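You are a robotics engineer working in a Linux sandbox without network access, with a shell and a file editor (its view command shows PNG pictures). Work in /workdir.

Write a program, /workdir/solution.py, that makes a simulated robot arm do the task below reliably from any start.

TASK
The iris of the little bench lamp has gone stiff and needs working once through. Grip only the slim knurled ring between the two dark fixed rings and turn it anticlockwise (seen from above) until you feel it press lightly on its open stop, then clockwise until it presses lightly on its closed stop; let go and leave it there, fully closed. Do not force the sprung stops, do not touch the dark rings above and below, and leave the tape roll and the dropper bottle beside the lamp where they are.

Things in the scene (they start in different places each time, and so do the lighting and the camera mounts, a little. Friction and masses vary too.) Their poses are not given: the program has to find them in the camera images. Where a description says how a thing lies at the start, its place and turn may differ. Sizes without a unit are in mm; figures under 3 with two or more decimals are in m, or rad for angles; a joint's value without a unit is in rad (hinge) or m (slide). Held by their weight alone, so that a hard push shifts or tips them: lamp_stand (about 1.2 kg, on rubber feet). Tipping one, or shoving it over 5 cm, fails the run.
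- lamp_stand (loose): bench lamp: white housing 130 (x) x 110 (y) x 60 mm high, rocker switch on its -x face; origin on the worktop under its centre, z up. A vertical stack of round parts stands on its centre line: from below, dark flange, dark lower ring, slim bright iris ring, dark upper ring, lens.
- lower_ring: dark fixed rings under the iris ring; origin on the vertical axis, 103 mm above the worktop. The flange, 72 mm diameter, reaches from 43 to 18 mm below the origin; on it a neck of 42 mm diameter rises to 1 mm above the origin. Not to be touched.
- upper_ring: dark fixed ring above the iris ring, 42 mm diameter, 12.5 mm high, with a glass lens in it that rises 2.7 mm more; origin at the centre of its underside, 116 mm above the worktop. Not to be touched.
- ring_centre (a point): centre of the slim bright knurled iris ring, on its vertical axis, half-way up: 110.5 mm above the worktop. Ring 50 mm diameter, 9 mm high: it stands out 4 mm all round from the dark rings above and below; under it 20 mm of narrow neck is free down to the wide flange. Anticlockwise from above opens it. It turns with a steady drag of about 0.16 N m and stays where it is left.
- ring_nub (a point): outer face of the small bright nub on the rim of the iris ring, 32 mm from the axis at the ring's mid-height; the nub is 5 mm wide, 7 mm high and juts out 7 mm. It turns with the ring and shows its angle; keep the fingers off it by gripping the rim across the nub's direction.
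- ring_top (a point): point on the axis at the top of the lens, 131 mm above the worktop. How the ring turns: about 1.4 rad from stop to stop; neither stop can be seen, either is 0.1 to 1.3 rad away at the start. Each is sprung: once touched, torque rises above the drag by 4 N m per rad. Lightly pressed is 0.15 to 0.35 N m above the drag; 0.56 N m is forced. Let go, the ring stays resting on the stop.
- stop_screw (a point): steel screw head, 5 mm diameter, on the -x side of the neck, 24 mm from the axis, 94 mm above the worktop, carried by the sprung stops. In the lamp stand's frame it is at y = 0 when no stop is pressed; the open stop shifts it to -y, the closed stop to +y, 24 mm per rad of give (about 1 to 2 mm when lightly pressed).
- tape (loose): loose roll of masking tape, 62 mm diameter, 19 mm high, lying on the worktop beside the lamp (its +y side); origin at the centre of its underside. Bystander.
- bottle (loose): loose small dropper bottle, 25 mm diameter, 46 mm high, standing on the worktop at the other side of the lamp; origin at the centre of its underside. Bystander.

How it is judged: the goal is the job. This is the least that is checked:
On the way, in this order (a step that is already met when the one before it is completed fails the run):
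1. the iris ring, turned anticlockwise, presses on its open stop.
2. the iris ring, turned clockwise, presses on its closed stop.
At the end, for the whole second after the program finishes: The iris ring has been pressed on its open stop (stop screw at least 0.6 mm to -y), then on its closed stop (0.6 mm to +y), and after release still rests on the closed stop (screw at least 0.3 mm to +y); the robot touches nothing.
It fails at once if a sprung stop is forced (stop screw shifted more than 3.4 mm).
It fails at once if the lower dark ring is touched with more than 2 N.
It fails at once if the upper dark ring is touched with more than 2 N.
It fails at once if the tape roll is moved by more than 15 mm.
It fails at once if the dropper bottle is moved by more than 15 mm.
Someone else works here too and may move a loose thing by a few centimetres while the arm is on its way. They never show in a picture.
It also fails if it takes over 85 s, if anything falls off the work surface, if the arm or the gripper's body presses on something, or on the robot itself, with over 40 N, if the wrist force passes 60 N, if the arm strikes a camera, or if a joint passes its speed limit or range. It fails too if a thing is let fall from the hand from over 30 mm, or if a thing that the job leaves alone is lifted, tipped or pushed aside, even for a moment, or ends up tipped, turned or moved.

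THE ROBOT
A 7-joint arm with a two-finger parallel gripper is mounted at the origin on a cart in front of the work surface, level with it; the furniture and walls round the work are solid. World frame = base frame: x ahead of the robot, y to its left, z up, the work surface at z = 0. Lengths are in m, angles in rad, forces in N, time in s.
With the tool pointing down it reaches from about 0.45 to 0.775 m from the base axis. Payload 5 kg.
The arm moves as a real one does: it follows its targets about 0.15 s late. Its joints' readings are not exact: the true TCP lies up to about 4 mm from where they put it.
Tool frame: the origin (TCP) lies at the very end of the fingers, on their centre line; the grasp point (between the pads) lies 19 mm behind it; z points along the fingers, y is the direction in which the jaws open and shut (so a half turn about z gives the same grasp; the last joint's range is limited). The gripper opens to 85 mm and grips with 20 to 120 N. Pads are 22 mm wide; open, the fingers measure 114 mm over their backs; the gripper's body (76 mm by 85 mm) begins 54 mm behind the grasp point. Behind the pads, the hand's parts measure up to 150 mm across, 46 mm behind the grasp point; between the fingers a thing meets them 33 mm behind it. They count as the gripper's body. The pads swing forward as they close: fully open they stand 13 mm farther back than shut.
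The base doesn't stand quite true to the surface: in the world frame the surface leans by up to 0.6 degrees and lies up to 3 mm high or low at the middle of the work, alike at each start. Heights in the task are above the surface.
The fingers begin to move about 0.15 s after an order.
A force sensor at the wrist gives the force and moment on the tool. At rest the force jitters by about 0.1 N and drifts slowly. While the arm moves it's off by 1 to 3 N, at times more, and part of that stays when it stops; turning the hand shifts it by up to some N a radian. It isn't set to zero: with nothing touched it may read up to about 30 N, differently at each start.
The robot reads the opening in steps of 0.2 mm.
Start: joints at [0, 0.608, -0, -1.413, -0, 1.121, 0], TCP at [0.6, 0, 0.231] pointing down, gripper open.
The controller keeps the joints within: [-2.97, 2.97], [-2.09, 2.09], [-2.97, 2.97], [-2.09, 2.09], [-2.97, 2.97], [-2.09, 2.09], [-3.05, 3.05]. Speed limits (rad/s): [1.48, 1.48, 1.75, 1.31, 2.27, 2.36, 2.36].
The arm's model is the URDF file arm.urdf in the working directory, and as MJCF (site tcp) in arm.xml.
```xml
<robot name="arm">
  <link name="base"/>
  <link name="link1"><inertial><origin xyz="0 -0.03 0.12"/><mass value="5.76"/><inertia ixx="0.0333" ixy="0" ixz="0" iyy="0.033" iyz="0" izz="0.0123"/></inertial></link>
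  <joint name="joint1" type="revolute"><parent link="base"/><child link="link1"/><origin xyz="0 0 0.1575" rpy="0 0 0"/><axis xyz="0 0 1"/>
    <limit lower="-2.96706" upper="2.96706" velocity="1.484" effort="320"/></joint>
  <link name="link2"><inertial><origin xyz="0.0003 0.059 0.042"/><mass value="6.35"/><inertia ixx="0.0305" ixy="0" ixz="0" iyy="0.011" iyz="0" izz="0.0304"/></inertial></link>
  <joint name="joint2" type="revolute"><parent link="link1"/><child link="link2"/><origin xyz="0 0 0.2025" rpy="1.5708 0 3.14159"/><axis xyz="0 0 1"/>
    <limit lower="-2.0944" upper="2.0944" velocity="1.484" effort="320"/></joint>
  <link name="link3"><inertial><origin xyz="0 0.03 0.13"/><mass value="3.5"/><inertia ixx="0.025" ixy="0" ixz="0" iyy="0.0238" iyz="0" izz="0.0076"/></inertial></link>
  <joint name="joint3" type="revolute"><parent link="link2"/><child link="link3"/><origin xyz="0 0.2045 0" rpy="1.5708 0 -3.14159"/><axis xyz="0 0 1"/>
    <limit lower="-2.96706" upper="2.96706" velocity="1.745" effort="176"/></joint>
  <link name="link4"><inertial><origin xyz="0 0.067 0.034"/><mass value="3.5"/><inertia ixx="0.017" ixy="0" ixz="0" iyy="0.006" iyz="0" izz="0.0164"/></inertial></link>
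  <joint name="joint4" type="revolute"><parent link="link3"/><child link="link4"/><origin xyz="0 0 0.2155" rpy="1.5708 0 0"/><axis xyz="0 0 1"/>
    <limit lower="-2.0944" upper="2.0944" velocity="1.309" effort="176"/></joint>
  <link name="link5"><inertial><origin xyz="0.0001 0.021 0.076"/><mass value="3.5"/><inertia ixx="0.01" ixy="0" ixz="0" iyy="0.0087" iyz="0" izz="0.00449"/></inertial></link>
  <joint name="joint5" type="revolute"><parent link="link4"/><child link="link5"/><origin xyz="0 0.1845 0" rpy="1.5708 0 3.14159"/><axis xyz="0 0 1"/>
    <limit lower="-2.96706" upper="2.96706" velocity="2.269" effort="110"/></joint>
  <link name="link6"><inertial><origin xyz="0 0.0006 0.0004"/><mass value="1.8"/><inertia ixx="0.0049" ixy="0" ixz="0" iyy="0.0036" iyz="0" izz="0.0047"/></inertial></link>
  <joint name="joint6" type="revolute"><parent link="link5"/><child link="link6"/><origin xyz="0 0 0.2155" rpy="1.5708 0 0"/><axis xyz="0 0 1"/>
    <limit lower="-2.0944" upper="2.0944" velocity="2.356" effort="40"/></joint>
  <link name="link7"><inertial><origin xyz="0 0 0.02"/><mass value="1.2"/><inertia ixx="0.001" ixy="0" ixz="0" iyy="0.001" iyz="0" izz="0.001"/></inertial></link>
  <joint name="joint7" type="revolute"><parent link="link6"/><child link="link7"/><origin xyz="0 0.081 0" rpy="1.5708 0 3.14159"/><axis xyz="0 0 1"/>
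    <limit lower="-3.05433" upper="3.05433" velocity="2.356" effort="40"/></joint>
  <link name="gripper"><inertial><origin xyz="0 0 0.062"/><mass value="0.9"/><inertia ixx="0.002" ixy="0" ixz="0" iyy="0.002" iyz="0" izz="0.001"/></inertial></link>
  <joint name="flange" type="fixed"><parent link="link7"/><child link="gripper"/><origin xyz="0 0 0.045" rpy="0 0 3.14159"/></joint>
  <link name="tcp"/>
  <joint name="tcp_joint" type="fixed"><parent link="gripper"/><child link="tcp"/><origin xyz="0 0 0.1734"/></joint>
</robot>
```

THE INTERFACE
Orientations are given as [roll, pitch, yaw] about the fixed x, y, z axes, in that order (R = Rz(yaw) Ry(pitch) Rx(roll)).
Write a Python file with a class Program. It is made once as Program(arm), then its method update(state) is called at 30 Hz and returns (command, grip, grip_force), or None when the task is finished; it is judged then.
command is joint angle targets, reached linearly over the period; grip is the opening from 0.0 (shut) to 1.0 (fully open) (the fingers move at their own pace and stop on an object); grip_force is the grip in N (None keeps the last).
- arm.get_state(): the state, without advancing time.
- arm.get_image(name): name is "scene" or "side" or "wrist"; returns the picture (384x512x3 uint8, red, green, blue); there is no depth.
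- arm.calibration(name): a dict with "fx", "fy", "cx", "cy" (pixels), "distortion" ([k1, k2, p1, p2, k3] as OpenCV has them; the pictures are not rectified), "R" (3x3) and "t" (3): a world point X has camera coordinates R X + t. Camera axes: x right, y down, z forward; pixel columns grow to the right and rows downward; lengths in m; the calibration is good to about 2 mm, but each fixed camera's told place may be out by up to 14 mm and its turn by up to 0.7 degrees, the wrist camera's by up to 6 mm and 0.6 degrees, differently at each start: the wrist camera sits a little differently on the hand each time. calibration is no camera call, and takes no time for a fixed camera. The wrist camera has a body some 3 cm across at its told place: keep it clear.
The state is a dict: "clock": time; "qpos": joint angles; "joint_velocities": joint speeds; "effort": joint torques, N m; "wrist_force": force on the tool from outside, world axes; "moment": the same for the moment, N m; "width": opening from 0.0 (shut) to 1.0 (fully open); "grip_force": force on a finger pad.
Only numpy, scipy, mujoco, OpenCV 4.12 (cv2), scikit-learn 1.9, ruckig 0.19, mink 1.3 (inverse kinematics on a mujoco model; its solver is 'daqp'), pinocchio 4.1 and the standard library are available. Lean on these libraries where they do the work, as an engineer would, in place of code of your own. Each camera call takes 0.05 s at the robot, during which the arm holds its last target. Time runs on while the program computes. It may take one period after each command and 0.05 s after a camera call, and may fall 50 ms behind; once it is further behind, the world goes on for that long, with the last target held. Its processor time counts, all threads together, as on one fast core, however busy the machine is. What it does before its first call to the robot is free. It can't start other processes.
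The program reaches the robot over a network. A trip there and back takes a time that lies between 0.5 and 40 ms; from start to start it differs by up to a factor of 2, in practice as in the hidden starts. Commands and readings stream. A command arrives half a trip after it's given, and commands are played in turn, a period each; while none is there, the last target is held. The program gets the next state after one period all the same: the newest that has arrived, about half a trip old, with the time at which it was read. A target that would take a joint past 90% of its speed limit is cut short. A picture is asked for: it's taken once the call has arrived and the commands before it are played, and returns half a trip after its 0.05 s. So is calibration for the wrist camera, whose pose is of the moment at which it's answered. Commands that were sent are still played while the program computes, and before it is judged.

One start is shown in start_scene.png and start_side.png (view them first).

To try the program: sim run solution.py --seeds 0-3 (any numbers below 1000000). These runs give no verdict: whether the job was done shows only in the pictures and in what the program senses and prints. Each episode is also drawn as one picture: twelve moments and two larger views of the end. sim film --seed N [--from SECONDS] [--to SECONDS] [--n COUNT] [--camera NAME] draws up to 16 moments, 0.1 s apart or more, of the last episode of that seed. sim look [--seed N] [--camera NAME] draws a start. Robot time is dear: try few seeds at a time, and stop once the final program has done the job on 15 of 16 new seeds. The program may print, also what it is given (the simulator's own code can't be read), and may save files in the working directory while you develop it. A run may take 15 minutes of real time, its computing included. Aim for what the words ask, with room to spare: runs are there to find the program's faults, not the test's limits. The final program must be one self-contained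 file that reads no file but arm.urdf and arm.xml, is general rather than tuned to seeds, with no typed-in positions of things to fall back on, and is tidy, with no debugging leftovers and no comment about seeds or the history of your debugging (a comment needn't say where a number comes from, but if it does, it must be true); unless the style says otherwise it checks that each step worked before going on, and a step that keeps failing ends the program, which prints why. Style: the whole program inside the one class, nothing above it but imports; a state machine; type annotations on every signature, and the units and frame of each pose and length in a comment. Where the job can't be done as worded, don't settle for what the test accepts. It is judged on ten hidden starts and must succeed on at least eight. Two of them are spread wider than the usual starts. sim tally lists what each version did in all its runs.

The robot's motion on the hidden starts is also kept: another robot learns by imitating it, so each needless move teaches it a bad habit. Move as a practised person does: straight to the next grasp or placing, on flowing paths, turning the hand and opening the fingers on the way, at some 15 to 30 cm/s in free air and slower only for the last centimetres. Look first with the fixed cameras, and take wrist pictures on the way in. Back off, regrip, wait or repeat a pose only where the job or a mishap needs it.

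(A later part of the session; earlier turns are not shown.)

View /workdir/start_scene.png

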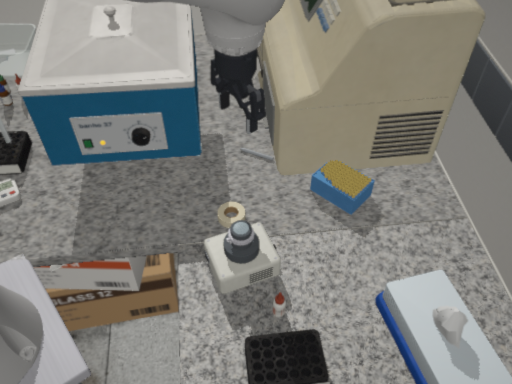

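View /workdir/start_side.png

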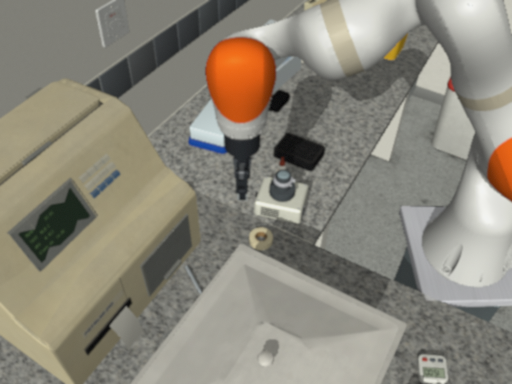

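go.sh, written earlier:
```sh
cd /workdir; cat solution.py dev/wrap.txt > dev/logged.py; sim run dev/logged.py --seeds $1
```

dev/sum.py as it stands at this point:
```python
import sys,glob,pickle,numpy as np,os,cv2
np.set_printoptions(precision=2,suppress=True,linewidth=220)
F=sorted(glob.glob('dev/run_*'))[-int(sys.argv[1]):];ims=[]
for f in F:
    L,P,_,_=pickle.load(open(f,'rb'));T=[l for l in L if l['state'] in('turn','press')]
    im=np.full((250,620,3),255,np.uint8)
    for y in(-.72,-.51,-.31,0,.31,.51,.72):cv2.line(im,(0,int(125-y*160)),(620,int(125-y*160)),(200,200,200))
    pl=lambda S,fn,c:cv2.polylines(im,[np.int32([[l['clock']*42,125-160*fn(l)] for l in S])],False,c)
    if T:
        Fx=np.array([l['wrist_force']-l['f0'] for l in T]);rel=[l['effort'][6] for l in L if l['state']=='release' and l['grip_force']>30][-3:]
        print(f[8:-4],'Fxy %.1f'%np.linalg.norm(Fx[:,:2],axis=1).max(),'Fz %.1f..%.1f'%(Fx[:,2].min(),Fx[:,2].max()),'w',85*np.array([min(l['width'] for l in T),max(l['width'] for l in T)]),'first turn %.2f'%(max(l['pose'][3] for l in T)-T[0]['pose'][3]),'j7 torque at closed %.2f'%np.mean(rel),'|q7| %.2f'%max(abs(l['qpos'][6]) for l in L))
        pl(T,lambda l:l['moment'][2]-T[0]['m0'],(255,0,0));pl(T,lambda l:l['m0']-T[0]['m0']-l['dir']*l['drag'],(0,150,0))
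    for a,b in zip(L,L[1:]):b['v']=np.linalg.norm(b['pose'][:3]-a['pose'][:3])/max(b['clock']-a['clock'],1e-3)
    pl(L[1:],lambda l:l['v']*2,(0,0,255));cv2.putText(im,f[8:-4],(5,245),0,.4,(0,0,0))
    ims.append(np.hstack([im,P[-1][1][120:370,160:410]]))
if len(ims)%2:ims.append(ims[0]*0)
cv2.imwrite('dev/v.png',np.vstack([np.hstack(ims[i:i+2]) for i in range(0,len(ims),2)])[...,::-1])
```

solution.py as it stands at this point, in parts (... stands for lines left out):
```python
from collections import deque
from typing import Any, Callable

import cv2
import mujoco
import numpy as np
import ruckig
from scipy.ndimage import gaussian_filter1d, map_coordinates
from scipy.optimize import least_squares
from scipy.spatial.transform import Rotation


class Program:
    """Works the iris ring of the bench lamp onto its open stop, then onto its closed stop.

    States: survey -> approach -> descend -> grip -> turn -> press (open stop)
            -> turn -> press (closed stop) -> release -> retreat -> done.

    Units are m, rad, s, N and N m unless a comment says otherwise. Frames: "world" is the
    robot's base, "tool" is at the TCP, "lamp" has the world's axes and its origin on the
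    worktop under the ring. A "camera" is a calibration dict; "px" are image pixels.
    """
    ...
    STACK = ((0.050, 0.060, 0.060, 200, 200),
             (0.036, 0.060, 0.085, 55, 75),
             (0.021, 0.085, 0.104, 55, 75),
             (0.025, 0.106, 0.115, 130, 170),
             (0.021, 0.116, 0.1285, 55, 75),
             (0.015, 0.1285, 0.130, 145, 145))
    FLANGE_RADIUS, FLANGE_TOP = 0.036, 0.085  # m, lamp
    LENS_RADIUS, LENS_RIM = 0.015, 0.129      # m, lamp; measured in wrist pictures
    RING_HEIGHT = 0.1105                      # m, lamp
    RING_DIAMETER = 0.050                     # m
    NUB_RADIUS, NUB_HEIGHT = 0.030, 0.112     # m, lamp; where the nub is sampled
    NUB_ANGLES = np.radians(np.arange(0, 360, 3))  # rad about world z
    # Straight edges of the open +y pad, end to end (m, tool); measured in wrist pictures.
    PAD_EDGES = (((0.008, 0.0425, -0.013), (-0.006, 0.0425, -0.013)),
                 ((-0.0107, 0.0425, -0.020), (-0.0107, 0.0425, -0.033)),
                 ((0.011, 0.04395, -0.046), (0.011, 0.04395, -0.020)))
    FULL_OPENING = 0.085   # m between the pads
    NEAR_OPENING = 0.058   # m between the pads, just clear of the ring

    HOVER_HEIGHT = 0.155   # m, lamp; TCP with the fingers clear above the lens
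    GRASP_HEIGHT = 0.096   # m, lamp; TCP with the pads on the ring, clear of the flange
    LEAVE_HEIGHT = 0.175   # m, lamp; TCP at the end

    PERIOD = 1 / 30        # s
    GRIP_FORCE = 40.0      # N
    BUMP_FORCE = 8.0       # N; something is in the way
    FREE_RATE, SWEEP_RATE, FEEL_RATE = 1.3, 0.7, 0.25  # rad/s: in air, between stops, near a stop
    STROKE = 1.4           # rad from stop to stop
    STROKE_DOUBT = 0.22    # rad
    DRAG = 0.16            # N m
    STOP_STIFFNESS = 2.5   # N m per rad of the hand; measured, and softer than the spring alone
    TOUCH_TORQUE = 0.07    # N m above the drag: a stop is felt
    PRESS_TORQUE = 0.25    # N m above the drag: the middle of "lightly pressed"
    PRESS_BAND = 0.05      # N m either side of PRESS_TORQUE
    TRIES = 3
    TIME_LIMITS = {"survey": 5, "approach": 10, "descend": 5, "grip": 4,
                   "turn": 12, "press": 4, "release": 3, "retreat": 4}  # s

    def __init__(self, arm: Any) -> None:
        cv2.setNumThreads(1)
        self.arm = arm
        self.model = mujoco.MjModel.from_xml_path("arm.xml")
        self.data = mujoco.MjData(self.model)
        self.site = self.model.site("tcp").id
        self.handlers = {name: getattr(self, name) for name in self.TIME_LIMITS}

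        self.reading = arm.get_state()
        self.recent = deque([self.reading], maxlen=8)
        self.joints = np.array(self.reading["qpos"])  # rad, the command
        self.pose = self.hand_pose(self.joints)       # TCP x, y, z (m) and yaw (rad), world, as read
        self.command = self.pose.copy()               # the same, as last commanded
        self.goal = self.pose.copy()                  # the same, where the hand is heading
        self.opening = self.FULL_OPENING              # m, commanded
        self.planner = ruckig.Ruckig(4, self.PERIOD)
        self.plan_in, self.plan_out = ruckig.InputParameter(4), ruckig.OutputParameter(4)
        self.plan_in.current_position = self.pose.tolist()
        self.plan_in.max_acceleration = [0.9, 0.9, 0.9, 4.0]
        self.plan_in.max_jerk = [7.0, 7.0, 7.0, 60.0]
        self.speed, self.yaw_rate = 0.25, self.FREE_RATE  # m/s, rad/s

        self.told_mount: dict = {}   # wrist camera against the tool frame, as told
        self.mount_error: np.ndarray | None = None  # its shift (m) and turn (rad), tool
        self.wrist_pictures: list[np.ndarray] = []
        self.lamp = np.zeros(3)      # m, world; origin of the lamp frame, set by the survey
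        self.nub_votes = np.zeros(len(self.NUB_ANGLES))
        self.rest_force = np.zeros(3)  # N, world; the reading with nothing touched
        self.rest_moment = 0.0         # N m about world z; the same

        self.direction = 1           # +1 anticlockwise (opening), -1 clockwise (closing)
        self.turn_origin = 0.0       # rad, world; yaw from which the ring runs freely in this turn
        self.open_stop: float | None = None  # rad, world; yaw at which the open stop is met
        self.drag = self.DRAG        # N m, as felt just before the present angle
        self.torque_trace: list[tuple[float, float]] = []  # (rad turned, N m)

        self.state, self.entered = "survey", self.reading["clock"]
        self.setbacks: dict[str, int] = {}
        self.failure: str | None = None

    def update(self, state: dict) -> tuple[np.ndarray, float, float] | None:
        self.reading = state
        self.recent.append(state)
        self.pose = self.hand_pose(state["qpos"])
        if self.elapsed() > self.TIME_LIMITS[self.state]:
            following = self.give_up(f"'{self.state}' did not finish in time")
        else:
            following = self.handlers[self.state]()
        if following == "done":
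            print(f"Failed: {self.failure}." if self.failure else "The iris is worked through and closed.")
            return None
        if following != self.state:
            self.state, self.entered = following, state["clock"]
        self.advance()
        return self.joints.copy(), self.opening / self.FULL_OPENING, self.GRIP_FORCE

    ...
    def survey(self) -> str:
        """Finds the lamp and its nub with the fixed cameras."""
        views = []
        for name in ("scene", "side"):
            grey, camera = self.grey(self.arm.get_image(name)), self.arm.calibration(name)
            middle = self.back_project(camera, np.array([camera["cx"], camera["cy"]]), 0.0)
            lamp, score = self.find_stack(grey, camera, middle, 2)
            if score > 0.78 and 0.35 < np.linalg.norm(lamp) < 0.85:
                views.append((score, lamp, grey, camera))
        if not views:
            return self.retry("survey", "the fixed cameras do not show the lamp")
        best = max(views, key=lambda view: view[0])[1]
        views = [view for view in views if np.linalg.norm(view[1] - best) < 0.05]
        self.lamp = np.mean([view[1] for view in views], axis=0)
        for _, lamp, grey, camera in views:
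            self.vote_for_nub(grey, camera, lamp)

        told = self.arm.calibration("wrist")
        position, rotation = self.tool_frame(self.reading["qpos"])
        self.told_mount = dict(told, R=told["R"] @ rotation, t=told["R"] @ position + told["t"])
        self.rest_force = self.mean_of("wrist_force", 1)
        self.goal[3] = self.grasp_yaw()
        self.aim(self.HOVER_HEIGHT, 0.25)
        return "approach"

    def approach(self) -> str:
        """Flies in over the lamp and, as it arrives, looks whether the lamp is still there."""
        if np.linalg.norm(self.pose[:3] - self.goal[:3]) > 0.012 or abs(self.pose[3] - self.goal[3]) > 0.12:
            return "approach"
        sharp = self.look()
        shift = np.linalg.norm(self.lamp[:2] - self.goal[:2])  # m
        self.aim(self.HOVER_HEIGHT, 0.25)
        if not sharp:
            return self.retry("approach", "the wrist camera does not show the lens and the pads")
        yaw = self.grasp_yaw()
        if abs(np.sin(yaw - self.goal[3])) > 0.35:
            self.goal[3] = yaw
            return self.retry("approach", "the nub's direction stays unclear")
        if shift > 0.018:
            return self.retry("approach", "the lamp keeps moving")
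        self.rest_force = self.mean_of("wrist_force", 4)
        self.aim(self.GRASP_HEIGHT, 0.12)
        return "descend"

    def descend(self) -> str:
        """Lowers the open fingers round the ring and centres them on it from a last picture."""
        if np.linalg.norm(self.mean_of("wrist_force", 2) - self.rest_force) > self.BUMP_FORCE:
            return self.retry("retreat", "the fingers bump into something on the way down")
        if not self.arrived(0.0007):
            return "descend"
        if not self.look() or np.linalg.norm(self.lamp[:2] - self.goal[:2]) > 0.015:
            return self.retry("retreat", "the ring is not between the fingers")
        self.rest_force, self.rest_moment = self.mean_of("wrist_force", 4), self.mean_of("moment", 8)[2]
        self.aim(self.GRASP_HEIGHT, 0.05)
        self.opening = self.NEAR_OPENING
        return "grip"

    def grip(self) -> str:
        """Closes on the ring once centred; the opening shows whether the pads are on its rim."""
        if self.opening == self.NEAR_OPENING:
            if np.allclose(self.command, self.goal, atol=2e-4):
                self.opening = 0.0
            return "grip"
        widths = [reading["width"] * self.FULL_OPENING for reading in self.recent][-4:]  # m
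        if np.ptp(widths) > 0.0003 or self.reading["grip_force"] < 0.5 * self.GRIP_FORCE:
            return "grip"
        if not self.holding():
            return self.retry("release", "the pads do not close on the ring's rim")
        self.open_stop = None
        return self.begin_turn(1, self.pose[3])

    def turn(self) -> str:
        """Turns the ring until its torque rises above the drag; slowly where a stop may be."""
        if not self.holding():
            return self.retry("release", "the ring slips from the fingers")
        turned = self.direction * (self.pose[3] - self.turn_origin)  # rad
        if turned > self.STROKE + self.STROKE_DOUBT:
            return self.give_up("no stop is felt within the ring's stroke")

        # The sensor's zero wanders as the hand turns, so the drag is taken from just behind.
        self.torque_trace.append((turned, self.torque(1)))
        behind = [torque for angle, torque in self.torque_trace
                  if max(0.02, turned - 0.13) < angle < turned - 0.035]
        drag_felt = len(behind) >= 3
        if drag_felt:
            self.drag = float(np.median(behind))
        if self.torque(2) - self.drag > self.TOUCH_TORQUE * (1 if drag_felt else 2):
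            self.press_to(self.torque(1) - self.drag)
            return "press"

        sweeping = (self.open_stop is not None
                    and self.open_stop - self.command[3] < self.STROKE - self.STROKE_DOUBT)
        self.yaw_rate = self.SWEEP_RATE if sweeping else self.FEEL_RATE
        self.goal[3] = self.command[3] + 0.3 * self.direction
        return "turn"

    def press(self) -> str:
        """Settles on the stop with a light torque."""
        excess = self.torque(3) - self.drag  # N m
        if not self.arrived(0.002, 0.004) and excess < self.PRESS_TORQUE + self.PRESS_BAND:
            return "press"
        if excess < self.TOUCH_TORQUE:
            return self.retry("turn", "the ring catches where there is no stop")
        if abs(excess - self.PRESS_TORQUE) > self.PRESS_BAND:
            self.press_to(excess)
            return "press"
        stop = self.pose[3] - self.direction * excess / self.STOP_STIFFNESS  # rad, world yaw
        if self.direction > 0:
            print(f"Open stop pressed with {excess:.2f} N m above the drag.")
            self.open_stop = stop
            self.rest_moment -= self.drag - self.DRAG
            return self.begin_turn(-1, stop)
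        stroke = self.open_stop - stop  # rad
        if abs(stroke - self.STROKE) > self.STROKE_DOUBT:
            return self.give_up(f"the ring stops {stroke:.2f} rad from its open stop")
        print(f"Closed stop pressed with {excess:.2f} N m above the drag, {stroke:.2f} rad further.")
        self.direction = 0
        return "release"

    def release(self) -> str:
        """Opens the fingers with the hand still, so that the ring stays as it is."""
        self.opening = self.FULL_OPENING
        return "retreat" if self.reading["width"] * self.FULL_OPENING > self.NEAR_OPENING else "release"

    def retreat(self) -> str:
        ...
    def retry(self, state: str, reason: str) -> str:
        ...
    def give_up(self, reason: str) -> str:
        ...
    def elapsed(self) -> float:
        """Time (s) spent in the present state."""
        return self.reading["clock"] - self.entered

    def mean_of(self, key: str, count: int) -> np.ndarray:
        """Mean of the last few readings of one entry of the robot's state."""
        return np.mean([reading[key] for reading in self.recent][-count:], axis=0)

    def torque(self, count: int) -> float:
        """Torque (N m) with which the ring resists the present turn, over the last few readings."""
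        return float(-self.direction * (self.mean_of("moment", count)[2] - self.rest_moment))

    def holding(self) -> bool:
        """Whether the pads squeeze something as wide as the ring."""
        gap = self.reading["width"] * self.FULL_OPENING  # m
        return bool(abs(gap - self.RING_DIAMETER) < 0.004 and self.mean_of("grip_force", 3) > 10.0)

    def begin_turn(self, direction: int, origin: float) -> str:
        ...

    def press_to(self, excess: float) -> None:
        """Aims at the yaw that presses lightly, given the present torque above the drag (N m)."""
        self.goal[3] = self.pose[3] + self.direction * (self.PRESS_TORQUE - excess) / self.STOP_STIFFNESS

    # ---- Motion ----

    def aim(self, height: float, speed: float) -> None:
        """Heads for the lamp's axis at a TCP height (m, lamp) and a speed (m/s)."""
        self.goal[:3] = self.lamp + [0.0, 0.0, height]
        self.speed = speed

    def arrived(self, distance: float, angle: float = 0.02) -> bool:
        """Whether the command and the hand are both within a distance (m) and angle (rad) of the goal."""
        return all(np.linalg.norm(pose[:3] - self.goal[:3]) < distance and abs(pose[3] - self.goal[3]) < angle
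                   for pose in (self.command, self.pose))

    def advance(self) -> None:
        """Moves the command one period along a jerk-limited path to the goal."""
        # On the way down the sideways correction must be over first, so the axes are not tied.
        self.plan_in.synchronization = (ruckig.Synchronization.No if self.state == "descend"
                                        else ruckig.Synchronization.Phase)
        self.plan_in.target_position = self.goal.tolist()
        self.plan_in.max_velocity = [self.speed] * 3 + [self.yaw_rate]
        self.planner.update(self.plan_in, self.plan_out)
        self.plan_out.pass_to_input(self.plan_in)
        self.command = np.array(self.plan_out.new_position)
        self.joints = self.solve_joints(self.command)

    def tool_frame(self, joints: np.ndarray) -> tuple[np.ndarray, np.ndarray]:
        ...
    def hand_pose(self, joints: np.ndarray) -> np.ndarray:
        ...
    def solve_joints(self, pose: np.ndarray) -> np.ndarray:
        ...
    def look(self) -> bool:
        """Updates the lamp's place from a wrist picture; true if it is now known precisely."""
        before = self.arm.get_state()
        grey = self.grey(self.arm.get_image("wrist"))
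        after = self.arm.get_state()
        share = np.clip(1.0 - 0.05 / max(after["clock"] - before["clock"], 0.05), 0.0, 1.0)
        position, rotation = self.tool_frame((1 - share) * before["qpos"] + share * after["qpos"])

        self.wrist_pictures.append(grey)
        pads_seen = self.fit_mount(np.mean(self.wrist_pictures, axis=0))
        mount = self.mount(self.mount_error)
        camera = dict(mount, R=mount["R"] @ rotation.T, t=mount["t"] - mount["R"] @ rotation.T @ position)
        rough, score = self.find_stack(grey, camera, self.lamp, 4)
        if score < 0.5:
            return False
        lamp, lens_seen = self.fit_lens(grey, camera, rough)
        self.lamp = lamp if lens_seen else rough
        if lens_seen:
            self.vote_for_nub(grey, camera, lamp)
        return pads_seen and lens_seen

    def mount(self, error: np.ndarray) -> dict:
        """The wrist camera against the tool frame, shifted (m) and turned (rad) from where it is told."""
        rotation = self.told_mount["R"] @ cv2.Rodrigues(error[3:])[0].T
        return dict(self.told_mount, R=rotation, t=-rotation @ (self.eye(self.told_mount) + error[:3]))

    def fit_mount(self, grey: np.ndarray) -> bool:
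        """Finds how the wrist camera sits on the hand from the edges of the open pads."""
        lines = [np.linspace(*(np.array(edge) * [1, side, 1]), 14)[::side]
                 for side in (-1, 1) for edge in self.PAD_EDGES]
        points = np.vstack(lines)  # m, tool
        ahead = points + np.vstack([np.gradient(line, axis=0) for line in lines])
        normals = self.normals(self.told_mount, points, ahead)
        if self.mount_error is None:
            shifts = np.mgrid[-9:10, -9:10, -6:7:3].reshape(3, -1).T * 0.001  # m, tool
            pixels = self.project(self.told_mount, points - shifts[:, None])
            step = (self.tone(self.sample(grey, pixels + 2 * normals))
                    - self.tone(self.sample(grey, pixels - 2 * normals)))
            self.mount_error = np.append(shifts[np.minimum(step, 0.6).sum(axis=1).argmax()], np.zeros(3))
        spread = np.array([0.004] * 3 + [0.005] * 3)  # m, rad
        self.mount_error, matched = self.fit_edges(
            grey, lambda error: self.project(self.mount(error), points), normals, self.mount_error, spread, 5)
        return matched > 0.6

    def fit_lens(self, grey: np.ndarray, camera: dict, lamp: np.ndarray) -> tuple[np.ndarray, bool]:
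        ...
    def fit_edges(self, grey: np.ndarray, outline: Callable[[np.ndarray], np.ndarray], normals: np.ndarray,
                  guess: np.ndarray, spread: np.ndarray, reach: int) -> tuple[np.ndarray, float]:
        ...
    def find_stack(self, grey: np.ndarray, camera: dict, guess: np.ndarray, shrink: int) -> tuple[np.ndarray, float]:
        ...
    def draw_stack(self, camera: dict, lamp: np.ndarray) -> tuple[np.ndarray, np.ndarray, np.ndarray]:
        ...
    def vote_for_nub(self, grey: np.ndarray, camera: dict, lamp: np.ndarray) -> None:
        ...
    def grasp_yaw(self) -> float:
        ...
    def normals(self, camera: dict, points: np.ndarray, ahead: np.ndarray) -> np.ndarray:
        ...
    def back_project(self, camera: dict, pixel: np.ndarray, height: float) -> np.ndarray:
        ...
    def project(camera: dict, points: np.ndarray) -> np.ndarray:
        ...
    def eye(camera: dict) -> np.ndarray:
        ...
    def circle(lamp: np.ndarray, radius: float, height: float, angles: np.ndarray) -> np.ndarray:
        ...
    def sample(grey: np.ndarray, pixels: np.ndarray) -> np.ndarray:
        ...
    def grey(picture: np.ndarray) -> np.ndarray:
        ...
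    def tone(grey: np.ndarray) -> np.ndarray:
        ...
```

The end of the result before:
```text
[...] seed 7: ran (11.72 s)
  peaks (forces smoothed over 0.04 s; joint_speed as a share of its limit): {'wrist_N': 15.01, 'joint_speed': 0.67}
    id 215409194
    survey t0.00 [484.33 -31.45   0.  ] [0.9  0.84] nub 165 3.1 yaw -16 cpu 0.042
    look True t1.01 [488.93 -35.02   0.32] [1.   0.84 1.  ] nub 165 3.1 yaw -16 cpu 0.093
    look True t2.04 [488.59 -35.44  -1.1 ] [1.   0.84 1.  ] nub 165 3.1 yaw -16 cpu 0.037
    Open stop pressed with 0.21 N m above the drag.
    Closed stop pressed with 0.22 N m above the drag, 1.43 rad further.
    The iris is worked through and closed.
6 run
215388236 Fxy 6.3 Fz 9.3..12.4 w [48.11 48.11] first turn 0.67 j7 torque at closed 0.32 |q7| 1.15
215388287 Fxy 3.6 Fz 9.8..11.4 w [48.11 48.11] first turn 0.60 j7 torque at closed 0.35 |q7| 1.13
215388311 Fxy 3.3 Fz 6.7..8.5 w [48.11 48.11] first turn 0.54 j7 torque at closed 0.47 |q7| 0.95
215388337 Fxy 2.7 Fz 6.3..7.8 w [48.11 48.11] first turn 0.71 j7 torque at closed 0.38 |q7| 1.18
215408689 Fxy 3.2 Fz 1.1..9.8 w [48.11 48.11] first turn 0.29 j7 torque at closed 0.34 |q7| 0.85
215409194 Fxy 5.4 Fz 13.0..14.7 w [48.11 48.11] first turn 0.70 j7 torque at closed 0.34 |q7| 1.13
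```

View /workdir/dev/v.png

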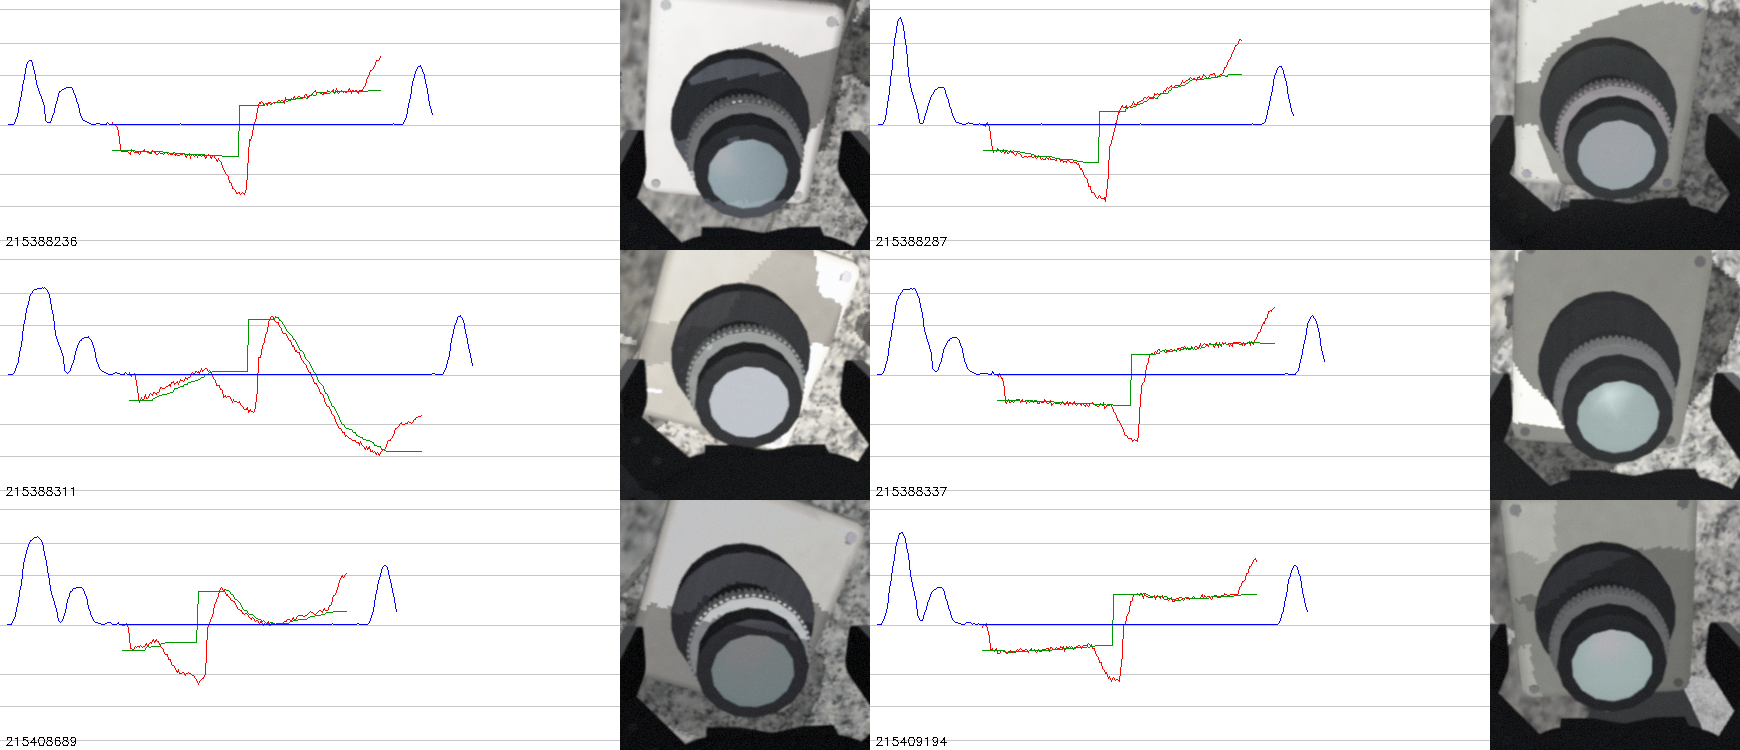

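```bash
cd /workdir; cat > dev/eff.py <<'E'
import sys,glob,pickle,numpy as np,cv2
np.set_printoptions(precision=3,suppress=True,linewidth=220);ims=[]
for f in sorted(glob.glob('dev/run_*'))[-8:]:
    L=pickle.load(open(f,'rb'))[0];i=[k for k,l in enumerate(L) if l['state']=='grip'][2];L=L[i:]
    t=np.array([l['clock'] for l in L]);k=np.r_[True,np.diff(t)>0];print((~k).sum(),np.unique(np.diff(t).round(3)),end=' ');L=[l for l,a in zip(L,k) if a];t=t[k]
    e,v,q=[np.array([l[n][6] for l in L]) for n in('effort','joint_velocities','qpos')];m=np.array([l['moment'][2] for l in L]);a=np.gradient(v,t)
    X=np.c_[m,a,np.gradient(a,t),v,np.tanh(v/.01),np.vander(q,5)];w=np.linalg.lstsq(X,e,rcond=None)[0];print(w[:5],'res %.3f'%np.std(e-X@w),'rest',e[:5].mean().round(3),e[-25:].mean().round(3),e[-25:].std().round(3))
    im=np.full((300,800,3),255,np.uint8)
    for y in(-.51,-.31,-.16,0,.16,.31,.51):cv2.line(im,(0,int(150-y*250)),(800,int(150-y*250)),(200,200,200))
    for y,c in((m-m[:5].mean(),(0,0,255)),(e-w[1]*a,(255,0,0))):cv2.polylines(im,[np.int32(np.c_[(t-t[0])*80,150-250*y])],False,c)
    ims.append(im)
cv2.imwrite('dev/v.png',np.vstack([np.hstack(ims[i:i+2]) for i in range(0,8,2)]))
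E
python dev/eff.py
```

View /workdir/dev/v.png

```text
0 [0.033] [ 0.976  0.383 -0.    -0.053 -0.002] res 0.022 rest -0.024 0.003 0.015
0 [0.033 0.108] [ 0.99   0.384 -0.001 -0.063  0.001] res 0.020 rest -0.012 -0.001 0.019
0 [0.033] [ 0.961  0.379 -0.001 -0.059  0.005] res 0.019 rest -0.007 -0.003 0.02
0 [0.033] [ 0.981  0.38  -0.    -0.072  0.003] res 0.021 rest -0.012 -0.008 0.014
0 [0.033] [ 0.973  0.379 -0.001 -0.068  0.009] res 0.022 rest 0.004 0.0 0.02
0 [0.033] [ 1.016  0.385 -0.001 -0.044 -0.011] res 0.021 rest -0.016 0.004 0.015
0 [0.033] [ 0.965  0.386 -0.001 -0.049 -0.001] res 0.020 rest -0.003 0.001 0.015
0 [0.033] [ 0.986  0.38  -0.001 -0.061  0.003] res 0.021 rest -0.008 -0.001 0.022
```

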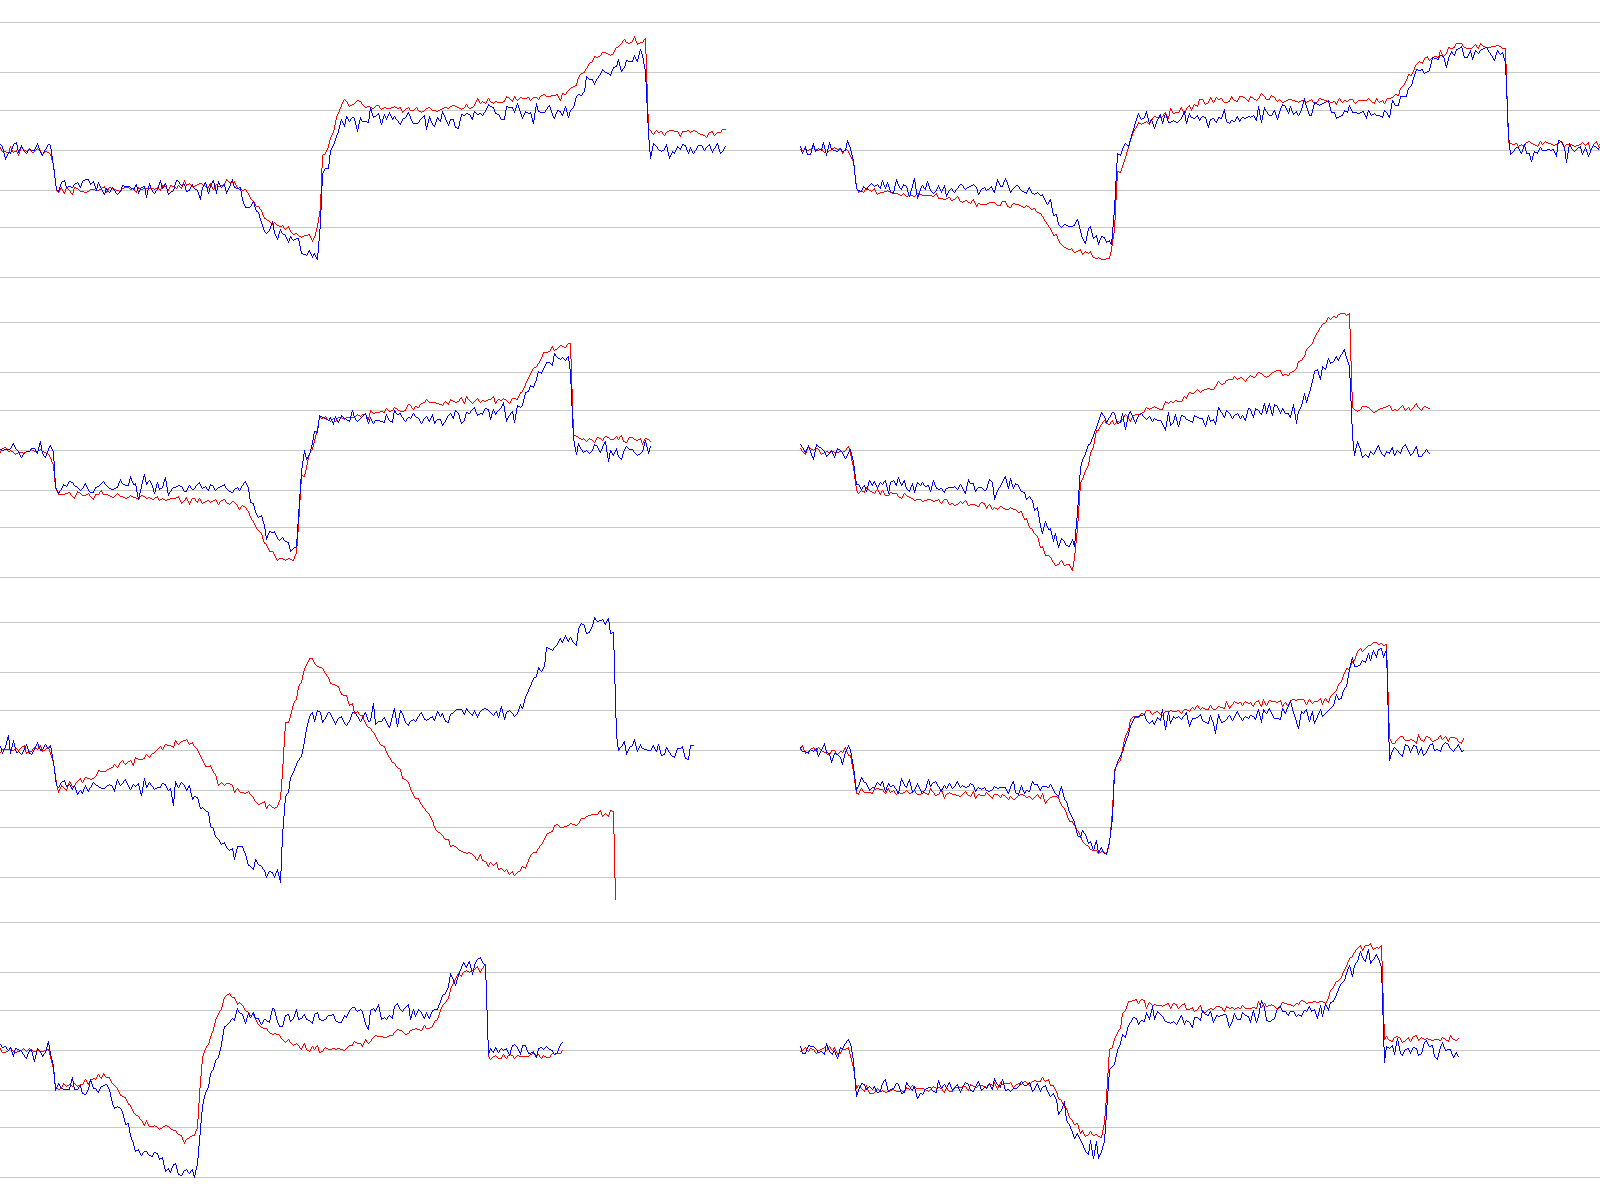

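```bash
cd /workdir; cat > dev/ed.py <<'E'
s=open('solution.py').read()
def R(a,b):
    global s
    assert s.count(a)==1,a
    s=s.replace(a,b)
def B(a,z,b):
    global s
    i=s.index(a);j=s.index(z,i);s=s[:i]+b+s[j:]
R("    HOVER_HEIGHT = 0.155   # m, lamp; TCP with the fingers clear above the lens\n",
"    HOVER_HEIGHT = 0.170   # m, lamp; TCP with the fingers well above the lens\n    BRINK_HEIGHT = 0.126   # m, lamp; TCP with the open fingers just above the lens\n")
R("    TRIES = 3","    WRIST_INERTIA = 0.382  # kg m^2; fitted to the last joint's torque readings\n    WRIST_DAMPING = -0.06  # N m s/rad; fitted likewise\n    TRIES = 3")
R('"approach": 10, "descend": 5, "grip": 4,\n                   "turn"','"approach": 10, "align": 5, "descend": 5, "grip": 4,\n                   "turn"')
R("approach -> descend","approach -> align -> descend")
R("        self.recent.append(state)\n",'        if state["clock"] > self.recent[-1]["clock"]:\n            self.recent.append(state)\n')
R("        self.rest_moment = 0.0         # N m about world z; the same\n","        self.look_lead = 0.045         # m short of the hover point at which the hand looks\n")
R("# N m, as felt just before the present angle","# N m, as felt in this turn")
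R('''        self.rest_force = self.mean_of("wrist_force", 1)
''','''        self.fit_mount(self.grey(self.arm.get_image("wrist")))
''')
R('"""Finds the lamp and its nub with the fixed cameras."""','"""Finds the lamp and its nub with the fixed cameras, and how the wrist camera sits."""')
B("    def approach(","    def grip(",'''    def approach(self) -> str:
        """Flies in over the lamp and, on the way, looks where it stands now."""
        if np.linalg.norm(self.pose[:3] - self.goal[:3]) > self.look_lead or abs(self.command[3] - self.goal[3]) > 0.2:
            return "approach"
        sharp = self.look()
        self.look_lead = 0.005
        if not sharp:
            self.aim(self.HOVER_HEIGHT, 0.25)
            return self.retry("approach", "the wrist camera does not show the lens and the pads")
        self.aim(self.BRINK_HEIGHT, 0.15)
        return "align"

    def align(self) -> str:
        """Sinks towards the lens and checks that the fingers will pass it before they go lower."""
        remaining = abs(self.command - self.goal)  # m and rad, world
        if np.any(remaining > [0.003, 0.003, 0.008, 0.05]):
            return "align"
        if not self.look():
            return self.retry("retreat", "the wrist camera does not show the lens and the pads")
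        self.aim(self.BRINK_HEIGHT, 0.12)
        if np.any(abs(self.command - self.goal) > [0.008, 0.008, np.inf, 0.2]):
            return self.retry("align", "the lamp is not where it was last seen")
        self.rest_force = self.mean_of("wrist_force", 8)
        self.aim(self.GRASP_HEIGHT, 0.09)
        return "descend"

    def descend(self) -> str:
        """Lowers the open fingers round the ring and centres them on it from a last picture."""
        if np.linalg.norm(self.mean_of("wrist_force", 2) - self.rest_force) > self.BUMP_FORCE:
            return self.retry("retreat", "the fingers bump into something on the way down")
        if not self.arrived(0.002):
            return "descend"
        if not self.look() or np.linalg.norm(self.lamp[:2] - self.goal[:2]) > 0.015:
            return self.retry("retreat", "the ring is not between the fingers")
        self.aim(self.GRASP_HEIGHT, 0.05)
        self.opening = self.NEAR_OPENING
        return "grip"

''')
B("        # The sensor's zero wanders","        sweeping =",'''        torque = self.torque()
        self.torque_trace.append((turned, torque))
        behind = [felt for angle, felt in self.torque_trace if 0.03 < angle < turned - 0.04]
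        drag_felt = len(behind) >= 3
        if drag_felt:
            self.drag = float(np.median(behind))
        if torque - self.drag > self.TOUCH_TORQUE * (1 if drag_felt else 2):
            self.press_to(torque - self.drag)
            return "press"

''')
R("self.torque(3) - self.drag","self.torque() - self.drag")
R("            self.rest_moment -= self.drag - self.DRAG\n","")
B("    def torque(","    def holding(",'''    def torque(self) -> float:
        """Torque (N m) with which the ring resists the present turn, over the last four readings.

        It is read at the last joint, as the wrist sensor's zero wanders when the hand turns.
        """
        clock, effort, rate = np.array([(reading["clock"], reading["effort"][6], reading["joint_velocities"][6])
                                        for reading in self.recent][-4:]).T
        impulse = trapezoid(effort - self.WRIST_DAMPING * rate, clock) - self.WRIST_INERTIA * (rate[-1] - rate[0])
        return float(-self.direction * impulse / (clock[-1] - clock[0]))

''')
R("from scipy.ndimage","from scipy.integrate import trapezoid\nfrom scipy.ndimage")
R("        self.goal[3] = self.pose[3] + self.direction * (",'        felt_at = self.hand_pose(self.mean_of("qpos", 4))[3]  # rad, world yaw\n        self.goal[3] = felt_at + self.direction * (')
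B("    def aim(","    def arrived(",'''    def aim(self, height: float, speed: float) -> None:
        """Heads for the lamp's axis at a TCP height (m, lamp) and a speed (m/s), jaws across the nub."""
        self.goal[:3] = self.lamp + [0.0, 0.0, height]
        self.speed = speed
        yaw = self.grasp_yaw()
        if abs(np.sin(yaw - self.goal[3])) > 0.35:
            self.goal[3] = yaw

''')
B("        # On the way down the sideways","        self.plan_in.target_position","")
R("        self.plan_in.max_acceleration = [0.9, 0.9, 0.9, 4.0]\n        self.plan_in.max_jerk = [7.0, 7.0, 7.0, 60.0]\n",
"        self.plan_in.synchronization = ruckig.Synchronization.Phase\n        self.plan_in.max_acceleration = [0.9, 0.9, 0.9, 4.0]  # m/s^2, rad/s^2\n        self.plan_in.max_jerk = [12.0, 12.0, 12.0, 60.0]      # m/s^3, rad/s^3\n")
R('''        self.wrist_pictures.append(grey)
        pads_seen = self.fit_mount(np.mean(self.wrist_pictures, axis=0))
''','''        pads_seen = self.fit_mount(grey)
''')
R('''    def fit_mount(self, grey: np.ndarray) -> bool:
        """Finds how the wrist camera sits on the hand from the edges of the open pads."""
''','''    def fit_mount(self, picture: np.ndarray) -> bool:
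        """Finds how the wrist camera sits on the hand from the edges of the open pads; true if they fit.

        All wrist pictures so far are averaged, which keeps the pads sharp and evens out what is behind them.
        """
        self.wrist_pictures.append(picture)
        grey = np.mean(self.wrist_pictures, axis=0)
''')
R('''        return matched > 0.6''','''        self.pads_seen = matched > 0.6''')
R("picture: np.ndarray) -> bool:","picture: np.ndarray) -> None:")
R("; true if they fit.",".")
R("        pads_seen = self.fit_mount(grey)","        self.fit_mount(grey)")
R("return pads_seen and","return self.pads_seen and")
R("if self.mount_error is None:","if not self.pads_seen:")
R("        self.mount_error: np.ndarray | None = None  # its shift (m) and turn (rad), tool\n","        self.mount_error = np.zeros(6)  # its shift (m) and turn (rad), tool\n        self.pads_seen = False\n")
R('''        self.opening = self.FULL_OPENING
        return "retreat" if''','''        if self.grip_yaw is not None:
            steps = round((self.pose[3] - self.grip_yaw) / self.NUB_ANGLES[1])
            self.nub_votes, self.grip_yaw = np.roll(self.nub_votes, steps), None  # the nub has turned too
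        self.opening = self.FULL_OPENING
        return "retreat" if''')
R("        self.open_stop = None\n","        self.grip_yaw, self.open_stop = self.pose[3], None\n")
R("        self.turn_origin = 0.0 ","        self.grip_yaw: float | None = None   # rad, world; yaw at which the ring was gripped\n        self.turn_origin = 0.0 ")
R("-1 clockwise (closing)\n","-1 clockwise (closing), 0 closed\n")
open('solution.py','w').write(s)
E
python dev/ed.py; sed -i 's/m0=s.rest_moment/m0=0/' dev/wrap.txt
cat > dev/sum.py <<'E'
import sys,glob,pickle,numpy as np,os,cv2
np.set_printoptions(precision=1,suppress=True,linewidth=220)
F=sorted(glob.glob('dev/run_*'))[-int(sys.argv[1]):];ims=[]
for f in F:
    L,P,_,_=pickle.load(open(f,'rb'));L=[b for a,b in zip(L,L[1:]) if b['clock']>a['clock']]
    t=np.array([l['clock'] for l in L]);v=np.array([l['joint_velocities'][6] for l in L])
    e=np.convolve(np.array([l['effort'][6] for l in L])-.382*np.gradient(v,t)+.06*v,np.ones(5)/5,'same')
    for l,x in zip(L,e):l['e']=x
    T=[l for l in L if l['state'] in('turn','press','release')]
    im=np.full((250,620,3),255,np.uint8)
    for y in(-.72,-.51,-.31,0,.31,.51,.72):cv2.line(im,(0,int(125-y*160)),(620,int(125-y*160)),(200,200,200))
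    pl=lambda S,fn,c:cv2.polylines(im,[np.int32([[l['clock']*42,125-160*fn(l)] for l in S])],False,c)
    if T:
        Fx=np.array([l['wrist_force']-l['f0'] for l in T]);y=np.array([l['pose'][3] for l in T]);Ft=(Fx[:,0]+1j*Fx[:,1])*np.exp(-1j*y);E=[l['e'] for l in T]
        print(f[8:-4],'Fxy %.1f'%abs(Ft).max(),Ft[[1,y.argmax(),-14]],'Fz %.1f..%.1f'%(Fx[:-10,2].min(),Fx[:,2].max()),'first turn %.2f'%(y.max()-y[0]),'drag %.2f peak excess %.2f %.2f'%(T[-1]['drag'],-min(E)-T[-1]['drag'],max(E)-T[-1]['drag']),'|q7| %.2f'%max(abs(l['qpos'][6]) for l in L))
        pl(T,lambda l:l['e'],(255,0,0));pl(T,lambda l:-l['dir']*l['drag'],(0,150,0))
    for a,b in zip(L,L[1:]):b['v']=np.linalg.norm(b['pose'][:3]-a['pose'][:3])/max(b['clock']-a['clock'],1e-3)
    pl(L[1:],lambda l:l['v']*2,(0,0,255));cv2.putText(im,f[8:-4],(5,245),0,.4,(0,0,0))
    ims.append(np.hstack([im,P[3][1][100:350,160:410]]))
if len(ims)%2:ims.append(ims[0]*0)
cv2.imwrite('dev/v.png',np.vstack([np.hstack(ims[i:i+2]) for i in range(0,len(ims),2)])[...,::-1])
E
bash dev/go.sh 5,8,9,10,11,12 | grep -v -e drawn -e printed; python dev/sum.py 6
```

View /workdir/dev/v.png

```text
seed 5: ran (11.47 s)
  peaks (forces smoothed over 0.04 s; joint_speed as a share of its limit): {'wrist_N': 7.71, 'joint_speed': 0.3}
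    id 215800187
    survey t0.00 [ 634.23 -193.11    0.  ] [0.9  0.63 0.94] nub 186 20.0 yaw 6 cpu 0.102
    look True t1.21 [ 636.5  -193.75   -0.62] [0.93 0.83 1.  ] nub 186 20.0 yaw 6 cpu 0.027
    look True t1.66 [ 636.06 -193.14   -1.73] [0.94 0.84 1.  ] nub 186 20.0 yaw 6 cpu 0.031
    look True t2.44 [ 635.71 -193.25   -1.37] [0.94 0.89 1.  ] nub 186 20.0 yaw 6 cpu 0.036
    Open stop pressed with 0.21 N m above the drag.
    Closed stop pressed with 0.23 N m above the drag, 1.44 rad further.
    The iris is worked through and closed.
seed 8: ran (12.3 s)
  peaks (forces smoothed over 0.04 s; joint_speed as a share of its limit): {'wrist_N': 9.8, 'joint_speed': 0.39}
    id 215800186
    survey t0.00 [ 523.97 -125.02    0.  ] [0.91 0.9  0.94] nub 189 10.5 yaw 9 cpu 0.103
    look True t0.94 [ 525.35 -108.93    0.99] [1.   0.83 1.  ] nub 189 10.5 yaw 9 cpu 0.034
    look True t1.45 [ 524.79 -108.84   -0.68] [1.   0.82 1.  ] nub 189 10.5 yaw 9 cpu 0.033
    look True t2.22 [ 524.67 -109.09   -1.13] [1.   0.88 1.  ] nub 189 10.5 yaw 9 cpu 0.033
    Open stop pressed with 0.20 N m above the drag.
    Closed stop pressed with 0.22 N m above the drag, 1.44 rad further.
    The iris is worked through and closed.
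seed 9: ran (10.94 s)
  peaks (forces smoothed over 0.04 s; joint_speed as a share of its limit): {'wrist_N': 6.03, 'joint_speed': 0.43}
    id 215800186
    survey t0.00 [ 658.08 -166.12    0.  ] [0.92 0.8  0.98] nub 204 17.0 yaw 25 cpu 0.084
    look True t1.08 [ 662.08 -186.27   -0.4 ] [1.   0.89 1.  ] nub 204 17.0 yaw 25 cpu 0.029
    look True t1.59 [ 660.28 -185.56   -1.49] [0.99 0.89 1.  ] nub 204 17.0 yaw 25 cpu 0.030
    look True t2.36 [ 659.74 -185.62   -1.61] [0.99 0.91 1.  ] nub 204 17.0 yaw 25 cpu 0.033
    Open stop pressed with 0.24 N m above the drag.
    Closed stop pressed with 0.26 N m above the drag, 1.43 rad further.
    The iris is worked through and closed.
seed 10: ran (11.85 s, 0.05 s of it while the program computed)
  peaks (forces smoothed over 0.04 s; joint_speed as a share of its limit): {'wrist_N': 10.66, 'joint_speed': 0.63}
    id 215800188
    survey t0.00 [515.44 -37.41   0.  ] [0.94 0.93 1.  ] nub 168 2.9 yaw -16 cpu 0.115
    look True t0.85 [512.75 -54.36  -1.12] [1.   0.81 1.  ] nub 168 2.9 yaw -16 cpu 0.027
    look True t1.37 [513.22 -54.57  -1.75] [1.   0.85 1.  ] nub 168 2.9 yaw -15 cpu 0.032
    look True t2.12 [513.09 -54.52  -1.33] [1.  0.9 1. ] nub 168 2.9 yaw -15 cpu 0.032
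    Open stop pressed with 0.22 N m above the drag.
    Closed stop pressed with 0.24 N m above the drag, 1.42 rad further.
    The iris is worked through and closed.
seed 11: ran (13.1 s)
  peaks (forces smoothed over 0.04 s; joint_speed as a share of its limit): {'wrist_N': 9.49, 'joint_speed': 0.41}
    id 215819840
    survey t0.00 [592.42 -81.53   0.  ] [0.89 0.81 1.  ] nub 138 5.4 yaw -36 cpu 0.094
    look True t0.85 [595.61 -73.2    2.23] [1.   0.87 0.97] nub 138 5.4 yaw -38 cpu 0.025
    look True t1.28 [594.53 -72.39  -1.89] [1.   0.79 1.  ] nub 138 5.4 yaw -38 cpu 0.029
    look True t2.05 [594.27 -72.44  -1.78] [1.   0.89 1.  ] nub 138 5.4 yaw -38 cpu 0.033
    Open stop pressed with 0.22 N m above the drag.
    Closed stop pressed with 0.24 N m above the drag, 1.44 rad further.
    The iris is worked through and closed.
seed 12: ran (11.69 s)
  peaks (forces smoothed over 0.04 s; joint_speed as a share of its limit): {'wrist_N': 11.53, 'joint_speed': 0.54}
    id 215820914
    survey t0.00 [524.57 -68.05   0.  ] [0.91 0.86 0.98] nub 159 13.2 yaw -21 cpu 0.087
    look True t0.78 [525.81 -63.03  -0.06] [0.98 0.88 1.  ] nub 159 13.2 yaw -21 cpu 0.023
    look True t1.27 [525.17 -63.45  -0.84] [0.98 0.88 1.  ] nub 159 13.2 yaw -21 cpu 0.031
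    look True t2.01 [525.09 -63.65  -1.46] [0.98 0.91 1.  ] nub 159 13.2 yaw -21 cpu 0.033
    Open stop pressed with 0.26 N m above the drag.
    Closed stop pressed with 0.20 N m above the drag, 1.42 rad further.
    The iris is worked through and closed.
6 run
215409194 Fxy 5.6 [-3.2-1.j  -2.8+3.6j -0.4-5.1j] Fz 13.0..14.8 first turn 0.70 drag 0.16 peak excess 0.25 0.22 |q7| 1.13
215800186 Fxy 3.3 [-1.3-0.8j -0.7+0.4j -1.3-3.j ] Fz 7.1..8.9 first turn 0.79 drag 0.16 peak excess 0.24 0.23 |q7| 1.15
215800187 Fxy 3.1 [-1.6-0.4j -1.4+0.6j -0.8-2.8j] Fz 4.9..6.5 first turn 0.50 drag 0.17 peak excess 0.23 0.25 |q7| 0.91
215800188 Fxy 2.8 [-2.2-0.2j -1.8+2.j  -0.9-2.3j] Fz 8.3..9.5 first turn 0.70 drag 0.17 peak excess 0.22 0.25 |q7| 1.08
215819840 Fxy 3.2 [-1.8-1.4j -2.6+1.j  -1.1-2.2j] Fz 7.8..9.0 first turn 1.03 drag 0.17 peak excess 0.24 0.24 |q7| 1.10
215820914 Fxy 3.1 [-2.4-0.4j -2. +1.9j -1.4-2.4j] Fz 9.4..10.9 first turn 0.71 drag 0.16 peak excess 0.25 0.21 |q7| 1.14
```

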